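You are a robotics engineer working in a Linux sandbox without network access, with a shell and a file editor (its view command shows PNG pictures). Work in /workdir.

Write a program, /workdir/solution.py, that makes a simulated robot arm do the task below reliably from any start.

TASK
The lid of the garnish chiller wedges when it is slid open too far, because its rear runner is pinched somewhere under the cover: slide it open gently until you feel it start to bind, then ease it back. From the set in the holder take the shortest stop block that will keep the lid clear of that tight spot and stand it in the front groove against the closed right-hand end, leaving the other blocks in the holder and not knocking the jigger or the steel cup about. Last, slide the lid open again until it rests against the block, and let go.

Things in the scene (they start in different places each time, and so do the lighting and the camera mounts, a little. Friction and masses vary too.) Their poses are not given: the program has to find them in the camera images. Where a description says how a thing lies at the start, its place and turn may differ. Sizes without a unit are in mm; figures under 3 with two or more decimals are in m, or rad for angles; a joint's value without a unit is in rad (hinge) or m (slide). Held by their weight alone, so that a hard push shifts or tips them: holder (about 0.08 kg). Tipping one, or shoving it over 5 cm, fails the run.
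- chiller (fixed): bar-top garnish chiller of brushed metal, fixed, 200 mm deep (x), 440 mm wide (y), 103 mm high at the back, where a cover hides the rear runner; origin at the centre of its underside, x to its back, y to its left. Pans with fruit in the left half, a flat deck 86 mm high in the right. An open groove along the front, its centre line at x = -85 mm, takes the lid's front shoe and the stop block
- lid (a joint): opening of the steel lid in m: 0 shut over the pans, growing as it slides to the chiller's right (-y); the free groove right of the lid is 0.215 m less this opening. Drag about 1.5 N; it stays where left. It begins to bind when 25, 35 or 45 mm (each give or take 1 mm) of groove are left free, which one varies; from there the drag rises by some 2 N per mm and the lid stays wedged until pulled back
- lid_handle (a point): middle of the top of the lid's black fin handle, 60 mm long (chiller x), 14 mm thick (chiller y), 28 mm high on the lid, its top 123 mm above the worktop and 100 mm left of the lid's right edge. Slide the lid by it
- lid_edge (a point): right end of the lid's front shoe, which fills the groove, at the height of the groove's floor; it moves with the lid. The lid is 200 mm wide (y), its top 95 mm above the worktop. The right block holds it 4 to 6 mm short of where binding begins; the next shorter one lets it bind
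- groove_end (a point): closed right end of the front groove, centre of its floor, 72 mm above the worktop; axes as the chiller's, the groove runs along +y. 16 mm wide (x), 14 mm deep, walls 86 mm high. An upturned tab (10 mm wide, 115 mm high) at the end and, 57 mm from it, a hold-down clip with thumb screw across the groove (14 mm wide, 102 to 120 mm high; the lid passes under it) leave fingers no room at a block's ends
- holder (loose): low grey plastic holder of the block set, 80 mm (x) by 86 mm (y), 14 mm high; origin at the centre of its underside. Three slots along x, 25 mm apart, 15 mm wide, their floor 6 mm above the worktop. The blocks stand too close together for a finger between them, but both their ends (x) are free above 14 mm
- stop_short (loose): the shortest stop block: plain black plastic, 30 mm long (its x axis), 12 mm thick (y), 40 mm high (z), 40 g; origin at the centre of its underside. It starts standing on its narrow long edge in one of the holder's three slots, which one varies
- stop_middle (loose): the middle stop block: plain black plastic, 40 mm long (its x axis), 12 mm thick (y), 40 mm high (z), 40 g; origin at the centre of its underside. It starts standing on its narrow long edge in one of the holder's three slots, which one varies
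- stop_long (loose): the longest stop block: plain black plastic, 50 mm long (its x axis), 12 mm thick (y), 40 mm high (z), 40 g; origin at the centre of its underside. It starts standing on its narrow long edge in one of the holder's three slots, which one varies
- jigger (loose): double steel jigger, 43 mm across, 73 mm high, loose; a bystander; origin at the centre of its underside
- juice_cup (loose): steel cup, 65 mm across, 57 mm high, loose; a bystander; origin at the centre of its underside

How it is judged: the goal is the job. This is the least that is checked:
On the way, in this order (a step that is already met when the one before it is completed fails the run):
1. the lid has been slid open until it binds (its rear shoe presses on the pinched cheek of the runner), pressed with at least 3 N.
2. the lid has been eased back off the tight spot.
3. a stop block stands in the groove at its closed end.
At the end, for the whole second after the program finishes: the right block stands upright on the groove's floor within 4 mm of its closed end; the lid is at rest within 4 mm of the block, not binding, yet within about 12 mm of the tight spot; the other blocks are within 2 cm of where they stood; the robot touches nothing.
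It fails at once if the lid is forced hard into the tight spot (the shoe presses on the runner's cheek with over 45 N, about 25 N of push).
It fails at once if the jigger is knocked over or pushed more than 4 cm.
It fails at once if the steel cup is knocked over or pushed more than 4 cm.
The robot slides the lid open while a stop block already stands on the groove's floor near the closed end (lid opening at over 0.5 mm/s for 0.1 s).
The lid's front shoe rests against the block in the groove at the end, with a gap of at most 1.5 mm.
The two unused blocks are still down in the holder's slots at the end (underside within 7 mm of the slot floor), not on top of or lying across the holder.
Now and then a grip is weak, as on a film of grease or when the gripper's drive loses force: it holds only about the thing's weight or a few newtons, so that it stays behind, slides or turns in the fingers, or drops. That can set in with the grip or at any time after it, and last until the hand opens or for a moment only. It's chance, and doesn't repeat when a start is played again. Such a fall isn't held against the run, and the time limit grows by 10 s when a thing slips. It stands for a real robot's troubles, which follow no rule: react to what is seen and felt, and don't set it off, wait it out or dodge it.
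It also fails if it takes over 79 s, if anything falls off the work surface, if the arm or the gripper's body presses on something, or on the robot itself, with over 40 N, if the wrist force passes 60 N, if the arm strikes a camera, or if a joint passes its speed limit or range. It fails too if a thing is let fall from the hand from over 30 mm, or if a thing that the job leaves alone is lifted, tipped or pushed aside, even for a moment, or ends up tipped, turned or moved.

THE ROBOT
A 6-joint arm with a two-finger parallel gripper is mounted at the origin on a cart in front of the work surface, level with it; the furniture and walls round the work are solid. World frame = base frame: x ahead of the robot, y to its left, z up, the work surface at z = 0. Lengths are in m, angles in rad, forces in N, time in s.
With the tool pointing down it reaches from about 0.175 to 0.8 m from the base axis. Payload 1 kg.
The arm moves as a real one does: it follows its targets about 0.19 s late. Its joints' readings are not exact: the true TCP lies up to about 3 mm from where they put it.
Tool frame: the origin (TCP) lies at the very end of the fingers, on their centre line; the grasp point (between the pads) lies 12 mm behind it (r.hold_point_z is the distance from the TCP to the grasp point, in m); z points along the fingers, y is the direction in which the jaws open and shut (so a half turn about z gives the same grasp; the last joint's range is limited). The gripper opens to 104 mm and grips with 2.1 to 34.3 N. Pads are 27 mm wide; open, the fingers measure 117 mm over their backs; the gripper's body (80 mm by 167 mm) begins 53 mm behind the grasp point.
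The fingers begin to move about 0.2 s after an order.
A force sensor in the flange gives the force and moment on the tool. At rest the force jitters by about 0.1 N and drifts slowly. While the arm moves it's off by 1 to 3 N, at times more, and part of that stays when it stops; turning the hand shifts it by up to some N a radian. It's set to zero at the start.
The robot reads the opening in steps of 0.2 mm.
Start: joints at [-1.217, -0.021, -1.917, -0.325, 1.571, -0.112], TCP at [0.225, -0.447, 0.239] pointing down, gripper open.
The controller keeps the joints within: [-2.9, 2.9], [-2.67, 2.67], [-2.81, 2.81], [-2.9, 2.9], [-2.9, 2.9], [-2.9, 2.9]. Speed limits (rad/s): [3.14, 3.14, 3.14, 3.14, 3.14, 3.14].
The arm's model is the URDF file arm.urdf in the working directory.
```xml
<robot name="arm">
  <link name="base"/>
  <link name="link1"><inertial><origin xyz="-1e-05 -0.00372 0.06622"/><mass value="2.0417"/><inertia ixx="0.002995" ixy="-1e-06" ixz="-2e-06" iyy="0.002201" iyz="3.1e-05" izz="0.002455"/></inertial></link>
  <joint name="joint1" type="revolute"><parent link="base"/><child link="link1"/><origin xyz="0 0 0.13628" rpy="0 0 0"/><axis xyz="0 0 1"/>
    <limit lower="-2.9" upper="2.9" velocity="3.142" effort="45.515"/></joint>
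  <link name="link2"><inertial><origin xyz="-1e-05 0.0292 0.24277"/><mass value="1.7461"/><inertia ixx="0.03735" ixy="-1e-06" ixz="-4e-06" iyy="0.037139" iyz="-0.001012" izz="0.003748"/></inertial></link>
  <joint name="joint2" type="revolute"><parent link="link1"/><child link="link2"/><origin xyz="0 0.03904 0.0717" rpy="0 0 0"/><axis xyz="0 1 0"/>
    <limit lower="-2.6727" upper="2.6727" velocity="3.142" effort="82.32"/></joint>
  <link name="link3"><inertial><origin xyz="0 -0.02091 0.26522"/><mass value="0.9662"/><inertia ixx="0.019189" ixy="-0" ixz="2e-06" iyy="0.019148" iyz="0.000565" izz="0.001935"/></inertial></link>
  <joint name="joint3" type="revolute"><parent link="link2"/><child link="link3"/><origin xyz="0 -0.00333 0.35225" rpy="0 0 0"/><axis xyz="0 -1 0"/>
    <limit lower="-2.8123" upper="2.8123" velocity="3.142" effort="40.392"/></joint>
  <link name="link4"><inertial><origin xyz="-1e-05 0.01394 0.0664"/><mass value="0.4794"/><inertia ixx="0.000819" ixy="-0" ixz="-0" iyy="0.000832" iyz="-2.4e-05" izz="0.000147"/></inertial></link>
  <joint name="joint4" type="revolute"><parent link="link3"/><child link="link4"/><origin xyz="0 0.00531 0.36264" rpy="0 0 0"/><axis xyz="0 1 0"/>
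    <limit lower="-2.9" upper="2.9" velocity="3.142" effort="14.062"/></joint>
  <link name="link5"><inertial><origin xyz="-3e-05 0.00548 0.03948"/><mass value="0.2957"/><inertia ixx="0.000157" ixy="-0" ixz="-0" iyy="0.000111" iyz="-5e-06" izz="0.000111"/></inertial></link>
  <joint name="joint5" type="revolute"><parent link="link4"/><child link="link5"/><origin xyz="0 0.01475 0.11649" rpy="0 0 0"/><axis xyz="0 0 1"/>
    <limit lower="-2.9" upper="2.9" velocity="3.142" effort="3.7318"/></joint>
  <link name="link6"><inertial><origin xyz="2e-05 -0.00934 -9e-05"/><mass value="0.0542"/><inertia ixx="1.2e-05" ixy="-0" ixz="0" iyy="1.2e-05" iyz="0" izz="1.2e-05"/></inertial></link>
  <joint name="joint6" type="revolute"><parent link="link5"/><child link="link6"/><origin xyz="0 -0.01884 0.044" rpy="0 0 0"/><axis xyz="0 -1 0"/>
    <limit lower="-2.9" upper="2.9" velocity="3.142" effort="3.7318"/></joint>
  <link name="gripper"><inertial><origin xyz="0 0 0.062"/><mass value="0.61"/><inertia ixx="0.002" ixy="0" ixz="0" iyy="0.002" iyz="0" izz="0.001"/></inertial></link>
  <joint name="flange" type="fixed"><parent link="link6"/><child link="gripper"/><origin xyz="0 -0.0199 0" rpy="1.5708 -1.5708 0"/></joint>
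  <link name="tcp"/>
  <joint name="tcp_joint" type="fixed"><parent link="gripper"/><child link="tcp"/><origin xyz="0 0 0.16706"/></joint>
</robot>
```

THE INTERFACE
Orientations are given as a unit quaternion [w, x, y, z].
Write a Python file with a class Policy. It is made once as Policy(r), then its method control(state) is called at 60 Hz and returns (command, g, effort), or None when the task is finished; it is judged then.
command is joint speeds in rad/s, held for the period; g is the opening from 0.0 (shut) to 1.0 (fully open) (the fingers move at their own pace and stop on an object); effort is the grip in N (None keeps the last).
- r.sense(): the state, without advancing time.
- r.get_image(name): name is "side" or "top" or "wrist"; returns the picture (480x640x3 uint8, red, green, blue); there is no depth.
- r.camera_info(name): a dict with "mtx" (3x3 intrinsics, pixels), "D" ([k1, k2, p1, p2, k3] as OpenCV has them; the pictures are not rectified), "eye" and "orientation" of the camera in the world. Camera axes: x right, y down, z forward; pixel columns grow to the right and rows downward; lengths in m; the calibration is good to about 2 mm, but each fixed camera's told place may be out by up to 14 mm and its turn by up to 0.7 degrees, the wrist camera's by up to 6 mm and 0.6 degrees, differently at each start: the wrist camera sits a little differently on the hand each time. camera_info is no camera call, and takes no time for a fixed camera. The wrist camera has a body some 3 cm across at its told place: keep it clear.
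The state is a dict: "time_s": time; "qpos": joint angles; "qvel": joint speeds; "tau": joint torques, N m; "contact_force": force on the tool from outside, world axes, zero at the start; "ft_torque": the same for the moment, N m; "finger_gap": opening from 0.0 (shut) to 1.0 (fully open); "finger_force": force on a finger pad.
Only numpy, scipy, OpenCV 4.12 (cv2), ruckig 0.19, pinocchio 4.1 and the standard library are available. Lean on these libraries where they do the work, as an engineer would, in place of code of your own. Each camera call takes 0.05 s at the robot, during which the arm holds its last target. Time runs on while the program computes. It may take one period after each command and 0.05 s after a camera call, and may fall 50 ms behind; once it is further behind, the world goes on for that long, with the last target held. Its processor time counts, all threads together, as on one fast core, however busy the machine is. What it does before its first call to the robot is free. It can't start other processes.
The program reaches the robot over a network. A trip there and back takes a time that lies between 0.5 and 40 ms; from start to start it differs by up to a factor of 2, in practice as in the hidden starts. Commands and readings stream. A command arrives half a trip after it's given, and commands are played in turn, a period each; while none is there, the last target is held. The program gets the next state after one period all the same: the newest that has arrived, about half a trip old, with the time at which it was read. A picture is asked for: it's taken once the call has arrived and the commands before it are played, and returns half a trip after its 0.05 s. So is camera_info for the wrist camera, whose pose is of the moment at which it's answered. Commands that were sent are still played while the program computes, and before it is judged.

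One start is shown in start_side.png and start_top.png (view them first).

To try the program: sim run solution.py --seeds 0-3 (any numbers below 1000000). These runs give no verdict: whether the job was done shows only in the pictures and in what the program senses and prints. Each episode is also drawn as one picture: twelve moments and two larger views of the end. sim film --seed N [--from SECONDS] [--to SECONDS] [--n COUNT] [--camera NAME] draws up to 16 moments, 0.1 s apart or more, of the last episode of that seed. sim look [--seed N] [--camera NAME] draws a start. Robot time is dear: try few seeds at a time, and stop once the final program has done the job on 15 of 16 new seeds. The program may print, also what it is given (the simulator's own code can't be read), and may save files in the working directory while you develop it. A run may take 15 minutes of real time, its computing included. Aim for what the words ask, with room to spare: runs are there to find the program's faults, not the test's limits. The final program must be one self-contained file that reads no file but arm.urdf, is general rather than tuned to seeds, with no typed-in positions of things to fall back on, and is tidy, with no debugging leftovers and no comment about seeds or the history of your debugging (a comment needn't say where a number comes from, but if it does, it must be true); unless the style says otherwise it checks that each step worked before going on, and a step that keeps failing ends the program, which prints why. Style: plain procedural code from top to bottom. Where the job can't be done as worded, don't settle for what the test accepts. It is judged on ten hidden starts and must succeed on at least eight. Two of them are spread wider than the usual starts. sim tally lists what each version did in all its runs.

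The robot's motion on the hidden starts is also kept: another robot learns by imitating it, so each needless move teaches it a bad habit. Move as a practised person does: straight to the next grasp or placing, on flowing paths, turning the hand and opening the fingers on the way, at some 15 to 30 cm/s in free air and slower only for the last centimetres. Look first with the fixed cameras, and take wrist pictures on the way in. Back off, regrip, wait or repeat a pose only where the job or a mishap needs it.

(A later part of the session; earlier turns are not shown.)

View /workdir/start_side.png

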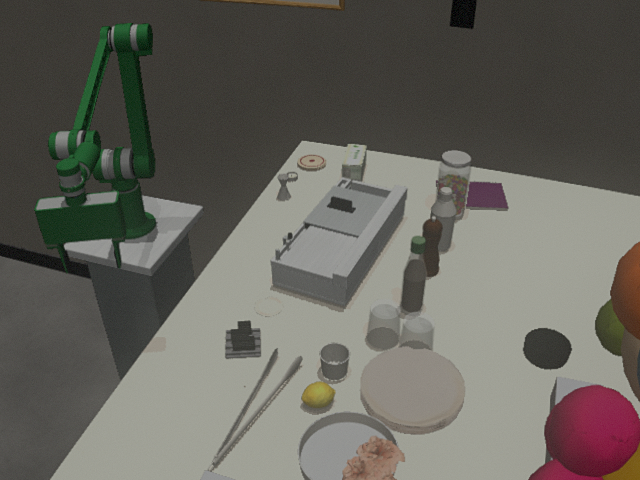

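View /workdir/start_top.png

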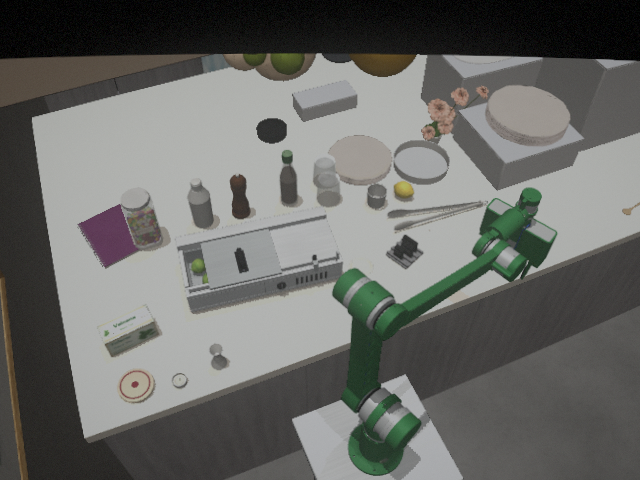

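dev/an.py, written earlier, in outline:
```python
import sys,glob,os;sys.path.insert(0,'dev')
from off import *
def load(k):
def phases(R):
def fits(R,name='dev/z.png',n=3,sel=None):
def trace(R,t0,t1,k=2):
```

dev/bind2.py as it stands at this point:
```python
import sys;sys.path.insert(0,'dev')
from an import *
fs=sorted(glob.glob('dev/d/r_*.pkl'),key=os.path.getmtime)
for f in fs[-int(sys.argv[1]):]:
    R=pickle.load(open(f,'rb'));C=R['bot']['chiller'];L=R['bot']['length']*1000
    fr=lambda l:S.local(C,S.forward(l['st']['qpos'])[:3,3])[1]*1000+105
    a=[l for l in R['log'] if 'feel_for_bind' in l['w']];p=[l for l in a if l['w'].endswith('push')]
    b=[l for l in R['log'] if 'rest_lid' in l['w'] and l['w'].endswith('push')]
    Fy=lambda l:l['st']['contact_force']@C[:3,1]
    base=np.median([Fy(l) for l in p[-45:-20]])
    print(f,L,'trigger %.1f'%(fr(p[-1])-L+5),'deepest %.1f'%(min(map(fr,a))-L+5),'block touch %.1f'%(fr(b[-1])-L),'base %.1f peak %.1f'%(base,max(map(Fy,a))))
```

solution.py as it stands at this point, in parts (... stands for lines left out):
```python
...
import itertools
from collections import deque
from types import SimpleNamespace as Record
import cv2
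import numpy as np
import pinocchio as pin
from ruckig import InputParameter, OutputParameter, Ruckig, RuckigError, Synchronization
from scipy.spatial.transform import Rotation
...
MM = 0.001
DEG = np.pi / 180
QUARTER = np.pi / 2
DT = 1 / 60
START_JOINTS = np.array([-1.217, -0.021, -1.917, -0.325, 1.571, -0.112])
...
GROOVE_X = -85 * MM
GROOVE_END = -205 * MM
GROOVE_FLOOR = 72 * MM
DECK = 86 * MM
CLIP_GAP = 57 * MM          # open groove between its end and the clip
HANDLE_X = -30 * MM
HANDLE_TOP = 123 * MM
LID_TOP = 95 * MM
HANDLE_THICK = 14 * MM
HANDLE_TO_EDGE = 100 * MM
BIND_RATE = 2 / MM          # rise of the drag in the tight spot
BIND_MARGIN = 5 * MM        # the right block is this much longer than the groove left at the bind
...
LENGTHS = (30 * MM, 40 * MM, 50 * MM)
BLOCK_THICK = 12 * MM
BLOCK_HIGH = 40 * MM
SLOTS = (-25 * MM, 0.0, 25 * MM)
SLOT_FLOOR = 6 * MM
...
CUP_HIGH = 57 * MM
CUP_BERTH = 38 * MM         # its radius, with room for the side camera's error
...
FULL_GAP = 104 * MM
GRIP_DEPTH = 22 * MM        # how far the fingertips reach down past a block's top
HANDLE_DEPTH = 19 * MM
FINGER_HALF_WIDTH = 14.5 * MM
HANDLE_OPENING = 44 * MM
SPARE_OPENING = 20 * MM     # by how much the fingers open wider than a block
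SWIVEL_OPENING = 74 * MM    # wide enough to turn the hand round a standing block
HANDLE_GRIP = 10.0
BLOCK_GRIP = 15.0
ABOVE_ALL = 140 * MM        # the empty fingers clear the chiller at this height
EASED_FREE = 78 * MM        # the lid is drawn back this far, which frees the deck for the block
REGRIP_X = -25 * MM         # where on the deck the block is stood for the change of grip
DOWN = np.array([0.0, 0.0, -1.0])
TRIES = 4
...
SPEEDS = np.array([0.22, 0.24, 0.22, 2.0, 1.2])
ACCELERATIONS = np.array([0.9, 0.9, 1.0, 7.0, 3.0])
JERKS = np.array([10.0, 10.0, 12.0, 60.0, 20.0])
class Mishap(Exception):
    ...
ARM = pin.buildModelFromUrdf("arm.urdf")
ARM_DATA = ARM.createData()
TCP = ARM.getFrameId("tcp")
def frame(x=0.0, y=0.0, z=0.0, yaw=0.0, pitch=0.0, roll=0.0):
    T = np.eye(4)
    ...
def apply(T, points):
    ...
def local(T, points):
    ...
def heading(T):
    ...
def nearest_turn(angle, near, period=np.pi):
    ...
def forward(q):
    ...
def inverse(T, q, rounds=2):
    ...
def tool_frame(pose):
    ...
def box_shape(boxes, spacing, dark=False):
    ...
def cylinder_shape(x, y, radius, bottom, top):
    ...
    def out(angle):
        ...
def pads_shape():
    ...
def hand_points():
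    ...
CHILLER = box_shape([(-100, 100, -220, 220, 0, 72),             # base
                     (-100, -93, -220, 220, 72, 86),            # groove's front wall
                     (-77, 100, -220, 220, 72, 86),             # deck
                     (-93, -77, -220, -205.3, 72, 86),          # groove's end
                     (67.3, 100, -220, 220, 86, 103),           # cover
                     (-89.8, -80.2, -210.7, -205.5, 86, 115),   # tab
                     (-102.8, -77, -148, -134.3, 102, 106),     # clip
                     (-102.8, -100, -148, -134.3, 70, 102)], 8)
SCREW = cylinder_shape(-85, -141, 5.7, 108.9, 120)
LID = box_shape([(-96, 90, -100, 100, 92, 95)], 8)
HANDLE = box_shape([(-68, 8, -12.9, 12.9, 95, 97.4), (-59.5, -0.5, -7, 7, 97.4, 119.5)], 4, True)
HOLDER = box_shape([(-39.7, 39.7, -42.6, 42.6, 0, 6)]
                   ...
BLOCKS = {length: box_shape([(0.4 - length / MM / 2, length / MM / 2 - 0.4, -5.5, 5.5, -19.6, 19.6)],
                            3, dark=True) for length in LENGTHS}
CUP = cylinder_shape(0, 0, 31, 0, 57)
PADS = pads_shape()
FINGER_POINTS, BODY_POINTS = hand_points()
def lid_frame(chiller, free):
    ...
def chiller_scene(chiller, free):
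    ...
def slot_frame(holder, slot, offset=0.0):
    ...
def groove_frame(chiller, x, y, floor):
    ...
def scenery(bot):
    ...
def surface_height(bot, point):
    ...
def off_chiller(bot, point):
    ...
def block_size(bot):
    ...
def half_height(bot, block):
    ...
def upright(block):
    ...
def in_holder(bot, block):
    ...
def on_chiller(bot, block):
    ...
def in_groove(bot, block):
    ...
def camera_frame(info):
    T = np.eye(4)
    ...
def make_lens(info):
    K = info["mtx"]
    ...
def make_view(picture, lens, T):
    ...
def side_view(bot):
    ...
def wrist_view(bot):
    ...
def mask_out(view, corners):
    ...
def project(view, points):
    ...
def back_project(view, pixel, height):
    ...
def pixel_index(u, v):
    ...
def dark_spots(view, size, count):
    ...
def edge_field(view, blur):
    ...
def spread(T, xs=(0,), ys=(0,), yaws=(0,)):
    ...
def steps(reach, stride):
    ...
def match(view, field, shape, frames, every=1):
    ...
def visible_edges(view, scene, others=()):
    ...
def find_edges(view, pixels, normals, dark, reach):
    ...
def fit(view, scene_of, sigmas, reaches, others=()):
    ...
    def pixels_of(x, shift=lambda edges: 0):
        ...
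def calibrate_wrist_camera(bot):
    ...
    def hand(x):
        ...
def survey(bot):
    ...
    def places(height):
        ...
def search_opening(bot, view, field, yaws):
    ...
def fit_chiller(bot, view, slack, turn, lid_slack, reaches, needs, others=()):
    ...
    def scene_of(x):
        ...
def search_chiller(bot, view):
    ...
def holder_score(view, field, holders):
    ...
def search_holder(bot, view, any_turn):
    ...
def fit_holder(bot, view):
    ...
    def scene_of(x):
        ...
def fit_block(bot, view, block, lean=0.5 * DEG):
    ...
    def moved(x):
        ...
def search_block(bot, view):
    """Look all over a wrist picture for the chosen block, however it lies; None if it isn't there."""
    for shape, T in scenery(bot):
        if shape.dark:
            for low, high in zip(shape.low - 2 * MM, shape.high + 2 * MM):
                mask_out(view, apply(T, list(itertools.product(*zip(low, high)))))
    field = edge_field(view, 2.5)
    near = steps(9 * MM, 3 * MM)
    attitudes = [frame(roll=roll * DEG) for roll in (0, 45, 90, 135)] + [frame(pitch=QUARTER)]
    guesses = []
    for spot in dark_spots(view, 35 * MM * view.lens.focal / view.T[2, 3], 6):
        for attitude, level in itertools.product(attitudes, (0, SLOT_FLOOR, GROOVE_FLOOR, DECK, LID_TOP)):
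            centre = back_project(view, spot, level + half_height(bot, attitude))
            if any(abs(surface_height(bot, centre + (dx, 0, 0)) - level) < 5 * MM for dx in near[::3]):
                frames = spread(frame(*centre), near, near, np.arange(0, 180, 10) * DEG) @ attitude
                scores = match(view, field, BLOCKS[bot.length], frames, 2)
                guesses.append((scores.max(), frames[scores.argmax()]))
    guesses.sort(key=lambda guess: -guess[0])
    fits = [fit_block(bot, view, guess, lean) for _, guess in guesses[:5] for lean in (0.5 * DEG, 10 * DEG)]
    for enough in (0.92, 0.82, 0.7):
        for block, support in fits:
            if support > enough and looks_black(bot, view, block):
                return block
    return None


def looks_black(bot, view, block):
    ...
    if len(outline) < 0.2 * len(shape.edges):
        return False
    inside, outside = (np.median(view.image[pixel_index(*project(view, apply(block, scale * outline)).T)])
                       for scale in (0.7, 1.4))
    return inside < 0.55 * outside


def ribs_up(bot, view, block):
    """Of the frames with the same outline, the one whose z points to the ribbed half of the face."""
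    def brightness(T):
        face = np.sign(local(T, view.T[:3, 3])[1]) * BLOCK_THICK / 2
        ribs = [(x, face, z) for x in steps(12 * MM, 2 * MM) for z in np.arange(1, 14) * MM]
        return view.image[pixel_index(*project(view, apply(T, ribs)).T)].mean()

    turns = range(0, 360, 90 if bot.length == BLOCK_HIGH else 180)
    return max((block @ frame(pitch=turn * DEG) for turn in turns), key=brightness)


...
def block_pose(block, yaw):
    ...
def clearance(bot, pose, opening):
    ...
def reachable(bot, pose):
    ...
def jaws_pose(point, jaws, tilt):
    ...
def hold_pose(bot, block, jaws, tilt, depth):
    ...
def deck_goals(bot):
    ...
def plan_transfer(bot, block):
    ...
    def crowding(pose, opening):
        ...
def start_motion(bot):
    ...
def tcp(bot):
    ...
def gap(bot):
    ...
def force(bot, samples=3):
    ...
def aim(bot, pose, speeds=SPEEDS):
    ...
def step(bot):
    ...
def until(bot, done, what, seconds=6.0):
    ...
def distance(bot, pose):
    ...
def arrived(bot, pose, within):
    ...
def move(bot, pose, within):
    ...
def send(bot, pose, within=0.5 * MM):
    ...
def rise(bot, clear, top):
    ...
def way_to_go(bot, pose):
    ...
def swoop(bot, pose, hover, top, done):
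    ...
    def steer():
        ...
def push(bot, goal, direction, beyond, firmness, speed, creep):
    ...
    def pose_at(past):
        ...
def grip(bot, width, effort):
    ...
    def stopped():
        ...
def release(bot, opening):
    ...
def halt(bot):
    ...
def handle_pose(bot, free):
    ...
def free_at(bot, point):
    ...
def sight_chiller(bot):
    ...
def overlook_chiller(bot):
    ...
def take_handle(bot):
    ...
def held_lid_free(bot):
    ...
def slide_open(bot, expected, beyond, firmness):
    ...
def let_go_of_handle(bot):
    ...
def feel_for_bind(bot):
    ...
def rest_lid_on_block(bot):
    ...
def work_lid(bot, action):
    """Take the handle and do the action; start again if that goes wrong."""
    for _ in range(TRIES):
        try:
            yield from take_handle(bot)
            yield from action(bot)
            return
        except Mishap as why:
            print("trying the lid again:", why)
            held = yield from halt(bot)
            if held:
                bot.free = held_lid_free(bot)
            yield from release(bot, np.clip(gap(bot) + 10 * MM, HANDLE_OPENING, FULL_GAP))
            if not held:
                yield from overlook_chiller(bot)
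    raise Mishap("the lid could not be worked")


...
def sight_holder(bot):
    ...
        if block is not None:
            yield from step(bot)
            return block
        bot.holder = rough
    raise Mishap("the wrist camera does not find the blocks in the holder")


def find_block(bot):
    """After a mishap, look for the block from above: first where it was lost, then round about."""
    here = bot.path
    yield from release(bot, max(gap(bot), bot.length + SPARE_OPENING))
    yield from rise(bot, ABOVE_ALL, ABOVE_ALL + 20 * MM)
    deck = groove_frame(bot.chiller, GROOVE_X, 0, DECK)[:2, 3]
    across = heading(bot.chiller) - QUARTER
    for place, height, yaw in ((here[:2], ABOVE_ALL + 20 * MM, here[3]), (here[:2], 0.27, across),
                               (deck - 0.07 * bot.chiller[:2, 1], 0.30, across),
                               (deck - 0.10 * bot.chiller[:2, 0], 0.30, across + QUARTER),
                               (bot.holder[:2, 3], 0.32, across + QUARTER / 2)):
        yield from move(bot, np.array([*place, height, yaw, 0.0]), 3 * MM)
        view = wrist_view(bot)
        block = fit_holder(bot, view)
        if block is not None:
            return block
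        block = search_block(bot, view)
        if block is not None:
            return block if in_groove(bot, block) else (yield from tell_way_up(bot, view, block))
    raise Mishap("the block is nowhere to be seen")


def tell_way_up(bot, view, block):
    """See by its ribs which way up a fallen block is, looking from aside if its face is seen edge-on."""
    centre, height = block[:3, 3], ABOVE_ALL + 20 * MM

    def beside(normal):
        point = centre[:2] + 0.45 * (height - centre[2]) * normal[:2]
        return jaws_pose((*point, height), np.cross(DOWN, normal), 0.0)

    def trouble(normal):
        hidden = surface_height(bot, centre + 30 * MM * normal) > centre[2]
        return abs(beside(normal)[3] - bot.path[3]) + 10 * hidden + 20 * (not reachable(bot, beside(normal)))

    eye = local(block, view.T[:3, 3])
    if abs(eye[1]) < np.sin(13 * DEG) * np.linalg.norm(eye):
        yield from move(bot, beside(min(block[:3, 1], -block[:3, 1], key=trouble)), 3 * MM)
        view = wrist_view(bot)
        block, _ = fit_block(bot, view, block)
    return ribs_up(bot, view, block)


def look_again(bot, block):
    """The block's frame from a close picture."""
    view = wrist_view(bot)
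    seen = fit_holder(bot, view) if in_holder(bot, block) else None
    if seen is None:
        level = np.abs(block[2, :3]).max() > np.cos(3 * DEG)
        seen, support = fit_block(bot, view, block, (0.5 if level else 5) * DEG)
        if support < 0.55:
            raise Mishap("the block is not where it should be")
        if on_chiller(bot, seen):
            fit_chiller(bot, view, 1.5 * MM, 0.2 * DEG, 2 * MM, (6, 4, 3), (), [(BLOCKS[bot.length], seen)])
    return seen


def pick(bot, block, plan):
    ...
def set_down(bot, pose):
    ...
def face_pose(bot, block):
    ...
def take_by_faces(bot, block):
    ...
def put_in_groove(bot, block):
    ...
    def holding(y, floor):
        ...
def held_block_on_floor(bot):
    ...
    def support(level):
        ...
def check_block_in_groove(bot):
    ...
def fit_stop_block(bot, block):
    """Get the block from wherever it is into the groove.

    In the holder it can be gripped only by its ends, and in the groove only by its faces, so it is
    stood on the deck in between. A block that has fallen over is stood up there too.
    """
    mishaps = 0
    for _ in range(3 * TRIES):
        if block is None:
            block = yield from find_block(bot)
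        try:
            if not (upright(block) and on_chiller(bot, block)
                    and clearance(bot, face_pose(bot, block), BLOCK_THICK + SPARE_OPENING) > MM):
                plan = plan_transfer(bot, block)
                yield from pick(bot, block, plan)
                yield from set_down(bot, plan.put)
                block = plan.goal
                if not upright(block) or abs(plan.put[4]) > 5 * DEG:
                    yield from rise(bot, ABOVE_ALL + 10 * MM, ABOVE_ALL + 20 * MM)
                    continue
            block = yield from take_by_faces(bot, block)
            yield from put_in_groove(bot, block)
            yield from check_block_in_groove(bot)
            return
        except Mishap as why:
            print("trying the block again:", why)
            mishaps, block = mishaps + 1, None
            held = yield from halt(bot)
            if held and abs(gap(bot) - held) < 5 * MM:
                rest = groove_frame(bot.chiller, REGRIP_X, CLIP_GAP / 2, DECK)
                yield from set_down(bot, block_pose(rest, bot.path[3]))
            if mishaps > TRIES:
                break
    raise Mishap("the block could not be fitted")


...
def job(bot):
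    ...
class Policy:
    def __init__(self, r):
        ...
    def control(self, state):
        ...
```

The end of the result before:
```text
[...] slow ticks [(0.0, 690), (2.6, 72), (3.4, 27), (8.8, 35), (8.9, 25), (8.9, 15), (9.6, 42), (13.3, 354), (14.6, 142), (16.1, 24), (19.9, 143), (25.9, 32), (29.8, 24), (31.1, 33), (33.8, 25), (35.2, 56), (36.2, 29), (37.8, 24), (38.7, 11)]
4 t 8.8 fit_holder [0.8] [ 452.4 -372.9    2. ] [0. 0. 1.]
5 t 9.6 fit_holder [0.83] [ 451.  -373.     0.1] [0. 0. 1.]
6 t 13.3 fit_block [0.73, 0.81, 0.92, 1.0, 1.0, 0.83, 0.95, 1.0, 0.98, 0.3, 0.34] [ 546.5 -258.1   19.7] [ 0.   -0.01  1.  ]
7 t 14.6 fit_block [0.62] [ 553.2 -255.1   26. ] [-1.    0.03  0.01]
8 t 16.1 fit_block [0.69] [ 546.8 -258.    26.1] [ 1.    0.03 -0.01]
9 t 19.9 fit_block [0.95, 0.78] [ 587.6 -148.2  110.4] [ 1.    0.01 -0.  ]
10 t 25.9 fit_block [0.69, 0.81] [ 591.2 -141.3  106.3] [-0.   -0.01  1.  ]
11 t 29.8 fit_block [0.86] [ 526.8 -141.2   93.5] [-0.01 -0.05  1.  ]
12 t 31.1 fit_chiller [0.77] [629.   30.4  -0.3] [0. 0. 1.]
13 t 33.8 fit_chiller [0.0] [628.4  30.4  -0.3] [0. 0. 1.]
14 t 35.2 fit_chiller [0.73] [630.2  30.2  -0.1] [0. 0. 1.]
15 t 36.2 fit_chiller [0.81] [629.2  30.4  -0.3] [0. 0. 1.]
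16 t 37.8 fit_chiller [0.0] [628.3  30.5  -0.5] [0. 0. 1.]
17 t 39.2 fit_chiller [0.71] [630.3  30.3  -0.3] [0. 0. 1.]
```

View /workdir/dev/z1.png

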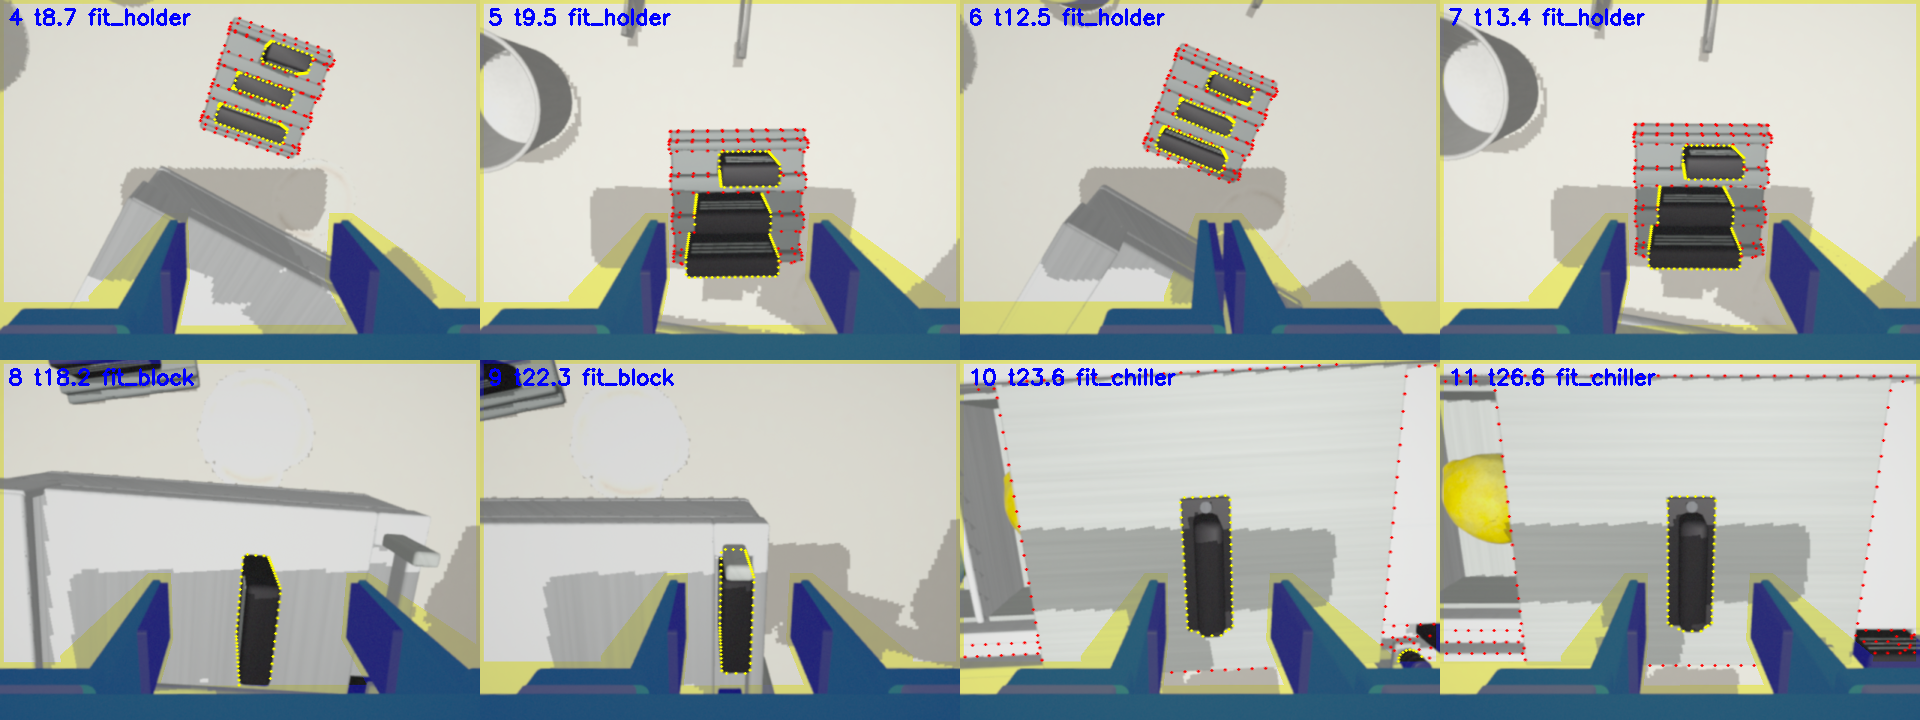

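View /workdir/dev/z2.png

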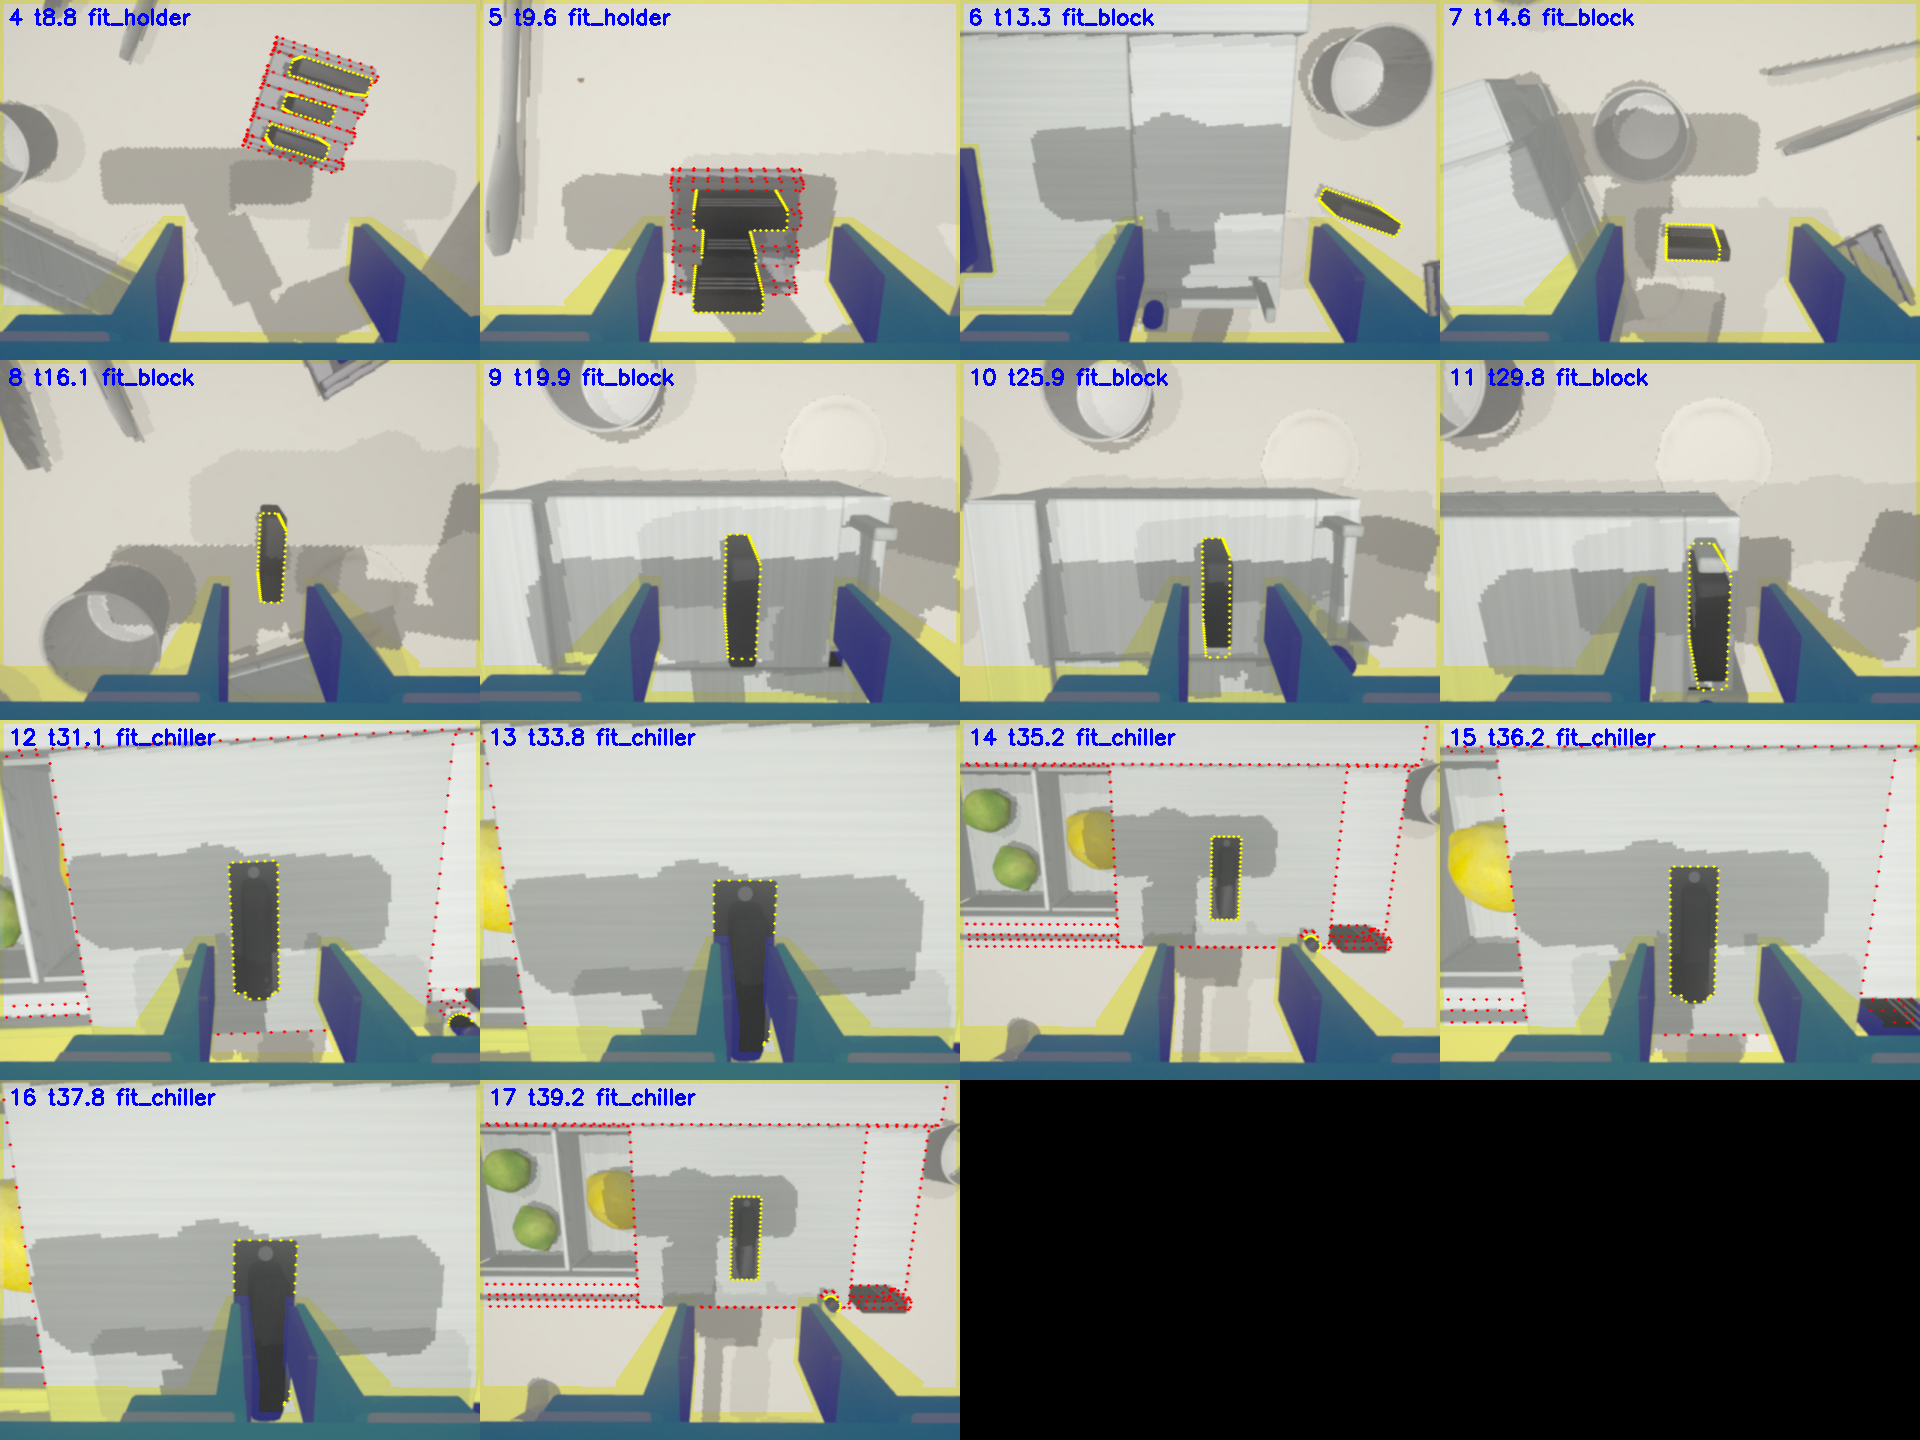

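```bash
cd /workdir && export OMP_NUM_THREADS=1 OPENBLAS_NUM_THREADS=1; python3 - <<'E'
s=open('solution.py').read()
def rep(a,b):
    global s
    assert s.count(a)==1,(s.count(a),a)
    s=s.replace(a,b)
rep('''    fits = [fit_block(bot, view, guess, lean) for _, guess in guesses[:5] for lean in (0.5 * DEG, 10 * DEG)]
    for enough in (0.92, 0.82, 0.7):
        for block, support in fits:
            if support > enough and looks_black(bot, view, block):
                return block
    return None
''','''    best, found = 0.7, None
    for (_, guess), (lean, doubt) in itertools.product(guesses[:5], ((0.5 * DEG, 0), (10 * DEG, 0.06))):
        block, support = fit_block(bot, view, guess, lean)
        if support - doubt > best and looks_black(bot, view, block):
            best, found = support - doubt, block
    return found
''')
a=s.index("        block = search_block(bot, view)\n");b=s.index("def look_again")
s=s[:a]+'''        block = search_block(bot, view)
        if block is not None and in_groove(bot, block):
            return block
        if block is not None and seen_edge_on(view, block):
            yield from move(bot, pose_facing(bot, block), 3 * MM)
            view = wrist_view(bot)
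            block = search_block(bot, view)
        if block is not None:
            return ribs_up(bot, view, block)
    raise Mishap("the block is nowhere to be seen")


def pose_facing(bot, block):
    """A pose from which the wrist camera sees a face of the standing block, and so which way up it is."""
    centre, height = block[:3, 3], ABOVE_ALL + 20 * MM

    def beside(normal):
        point = centre[:2] + 0.45 * (height - centre[2]) * normal[:2]
        return jaws_pose((*point, height), np.cross(DOWN, normal), 0.0)

    def trouble(normal):
        hidden = surface_height(bot, centre + 30 * MM * normal) > centre[2]
        return abs(beside(normal)[3] - bot.path[3]) + 10 * hidden + 20 * (not reachable(bot, beside(normal)))

    return beside(min(block[:3, 1], -block[:3, 1], key=trouble))


'''+s[b:]
rep('''def ribs_up(''','''def seen_edge_on(view, block):
    eye = local(block, view.T[:3, 3])
    return abs(eye[1]) < np.sin(13 * DEG) * np.linalg.norm(eye)


def ribs_up(''')
rep("        if support < 0.55:\n","        if support < 0.75:\n")
rep('''            if not held:
                yield from overlook_chiller(bot)
''','''            if held:
                yield from move(bot, np.array([*bot.goal[:2], ABOVE_ALL + 20 * MM, *bot.goal[3:]]), 6 * MM)
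            else:
                yield from overlook_chiller(bot)
''')
open('solution.py','w').write(s)
E
cat > dev/resrch.py <<'E'
# replay the block search on every recorded picture in which it ran
import sys,time;sys.path.insert(0,'dev')
from an import *
fs=sorted(glob.glob('dev/d/r_*.pkl'),key=os.path.getmtime);ims=[]
for f in fs[-17:]:
    R=pickle.load(open(f,'rb'))
    print(f,'close looks',[round(float(g['sup'][0]),2) for g in R['fits'] if g['who']=='fit_block' and sum(h['pic']==g['pic'] and h['who']=='fit_block' for h in R['fits'])==1])
    for p,(cam,im,a,b) in enumerate(R['pics']):
        g=[g for g in R['fits'] if g['pic']==p and g['who']=='fit_block']
        w=[l['w'] for l in R['log'] if l['st']['time_s']<=a['time_s']][-1:]
        if g and w and 'find_block' in w[0]:
            o=g[0]['others'];C=o[0][1]
            bot=S.Record(chiller=C,free=S.local(C,o[2][1][:3,3])[1]+.105,holder=o[4][1],spare_blocks=o[5:],length=R['bot']['length'])
            v=S.make_view(im,S.make_lens(R[cam]),g[0]['T']);v.clear=g[0]['clear'].copy()
            blk=S.search_block(bot,v)
            if blk is None:print('   ',p,None);continue
            e=S.seen_edge_on(v,blk);blk=blk if e else S.ribs_up(bot,v,blk)
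            print('   ',p,(blk[:3,3]*1000).round(),blk[2,:3].round(2),'edge on' if e else '')
            d=draw(im,v.lens,v.T,[(S.BLOCKS[bot.length],blk)],v.clear,k=.6);cv2.putText(d,f[8:-4]+' %d %s'%(p,blk[2,:3].round(1)),(4,20),0,.55,(255,0,0),2);ims.append(d)
sheet(ims,'dev/z.png',5)
E
python3 dev/resrch.py
```

View /workdir/dev/z.png

```text
dev/d/r_999608.pkl close looks [1.0, 0.98]
dev/d/r_988256.pkl close looks [0.89, 0.92]
dev/d/r_981238.pkl close looks [1.0, 0.9]
dev/d/r_1006901.pkl close looks [1.0, 0.98]
dev/d/r_1006163.pkl close looks [1.0, 1.0, 0.91]
dev/d/r_981644.pkl close looks [1.0, 1.0]
dev/d/r_981368.pkl close looks [1.0, 0.94]
dev/d/r_999091.pkl close looks [0.82, 1.0, 1.0, 0.97]
    6 None
dev/d/r_1008079.pkl close looks [0.98, 0.96, 1.0, 0.94]
    6 None
dev/d/r_968932.pkl close looks [1.0, 0.98]
dev/d/r_978148.pkl close looks [1.0, 1.0]
dev/d/r_1010228.pkl close looks [1.0, 1.0]
dev/d/r_1004660.pkl close looks [1.0, 1.0]
dev/d/r_995759.pkl close looks [1.0, 1.0, 0.92]
dev/d/r_989907.pkl close looks [1.0, 0.95, 1.0, 1.0, 1.0, 0.95, 0.93]
    8 [ 591. -229.   20.] [-0.   -0.01  1.  ] edge on
    11 [ 596. -115.  106.] [-1.   -0.01  0.  ] edge on
    14 [ 597. -113.  106.] [-1. -0.  0.] edge on
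dev/d/r_1001913.pkl close looks [0.98, 0.86]
dev/d/r_1008878.pkl close looks [0.62, 0.69, 0.95, 0.69, 0.86]
    6 [ 547. -258.   20.] [ 0.   -0.01  1.  ] edge on
```

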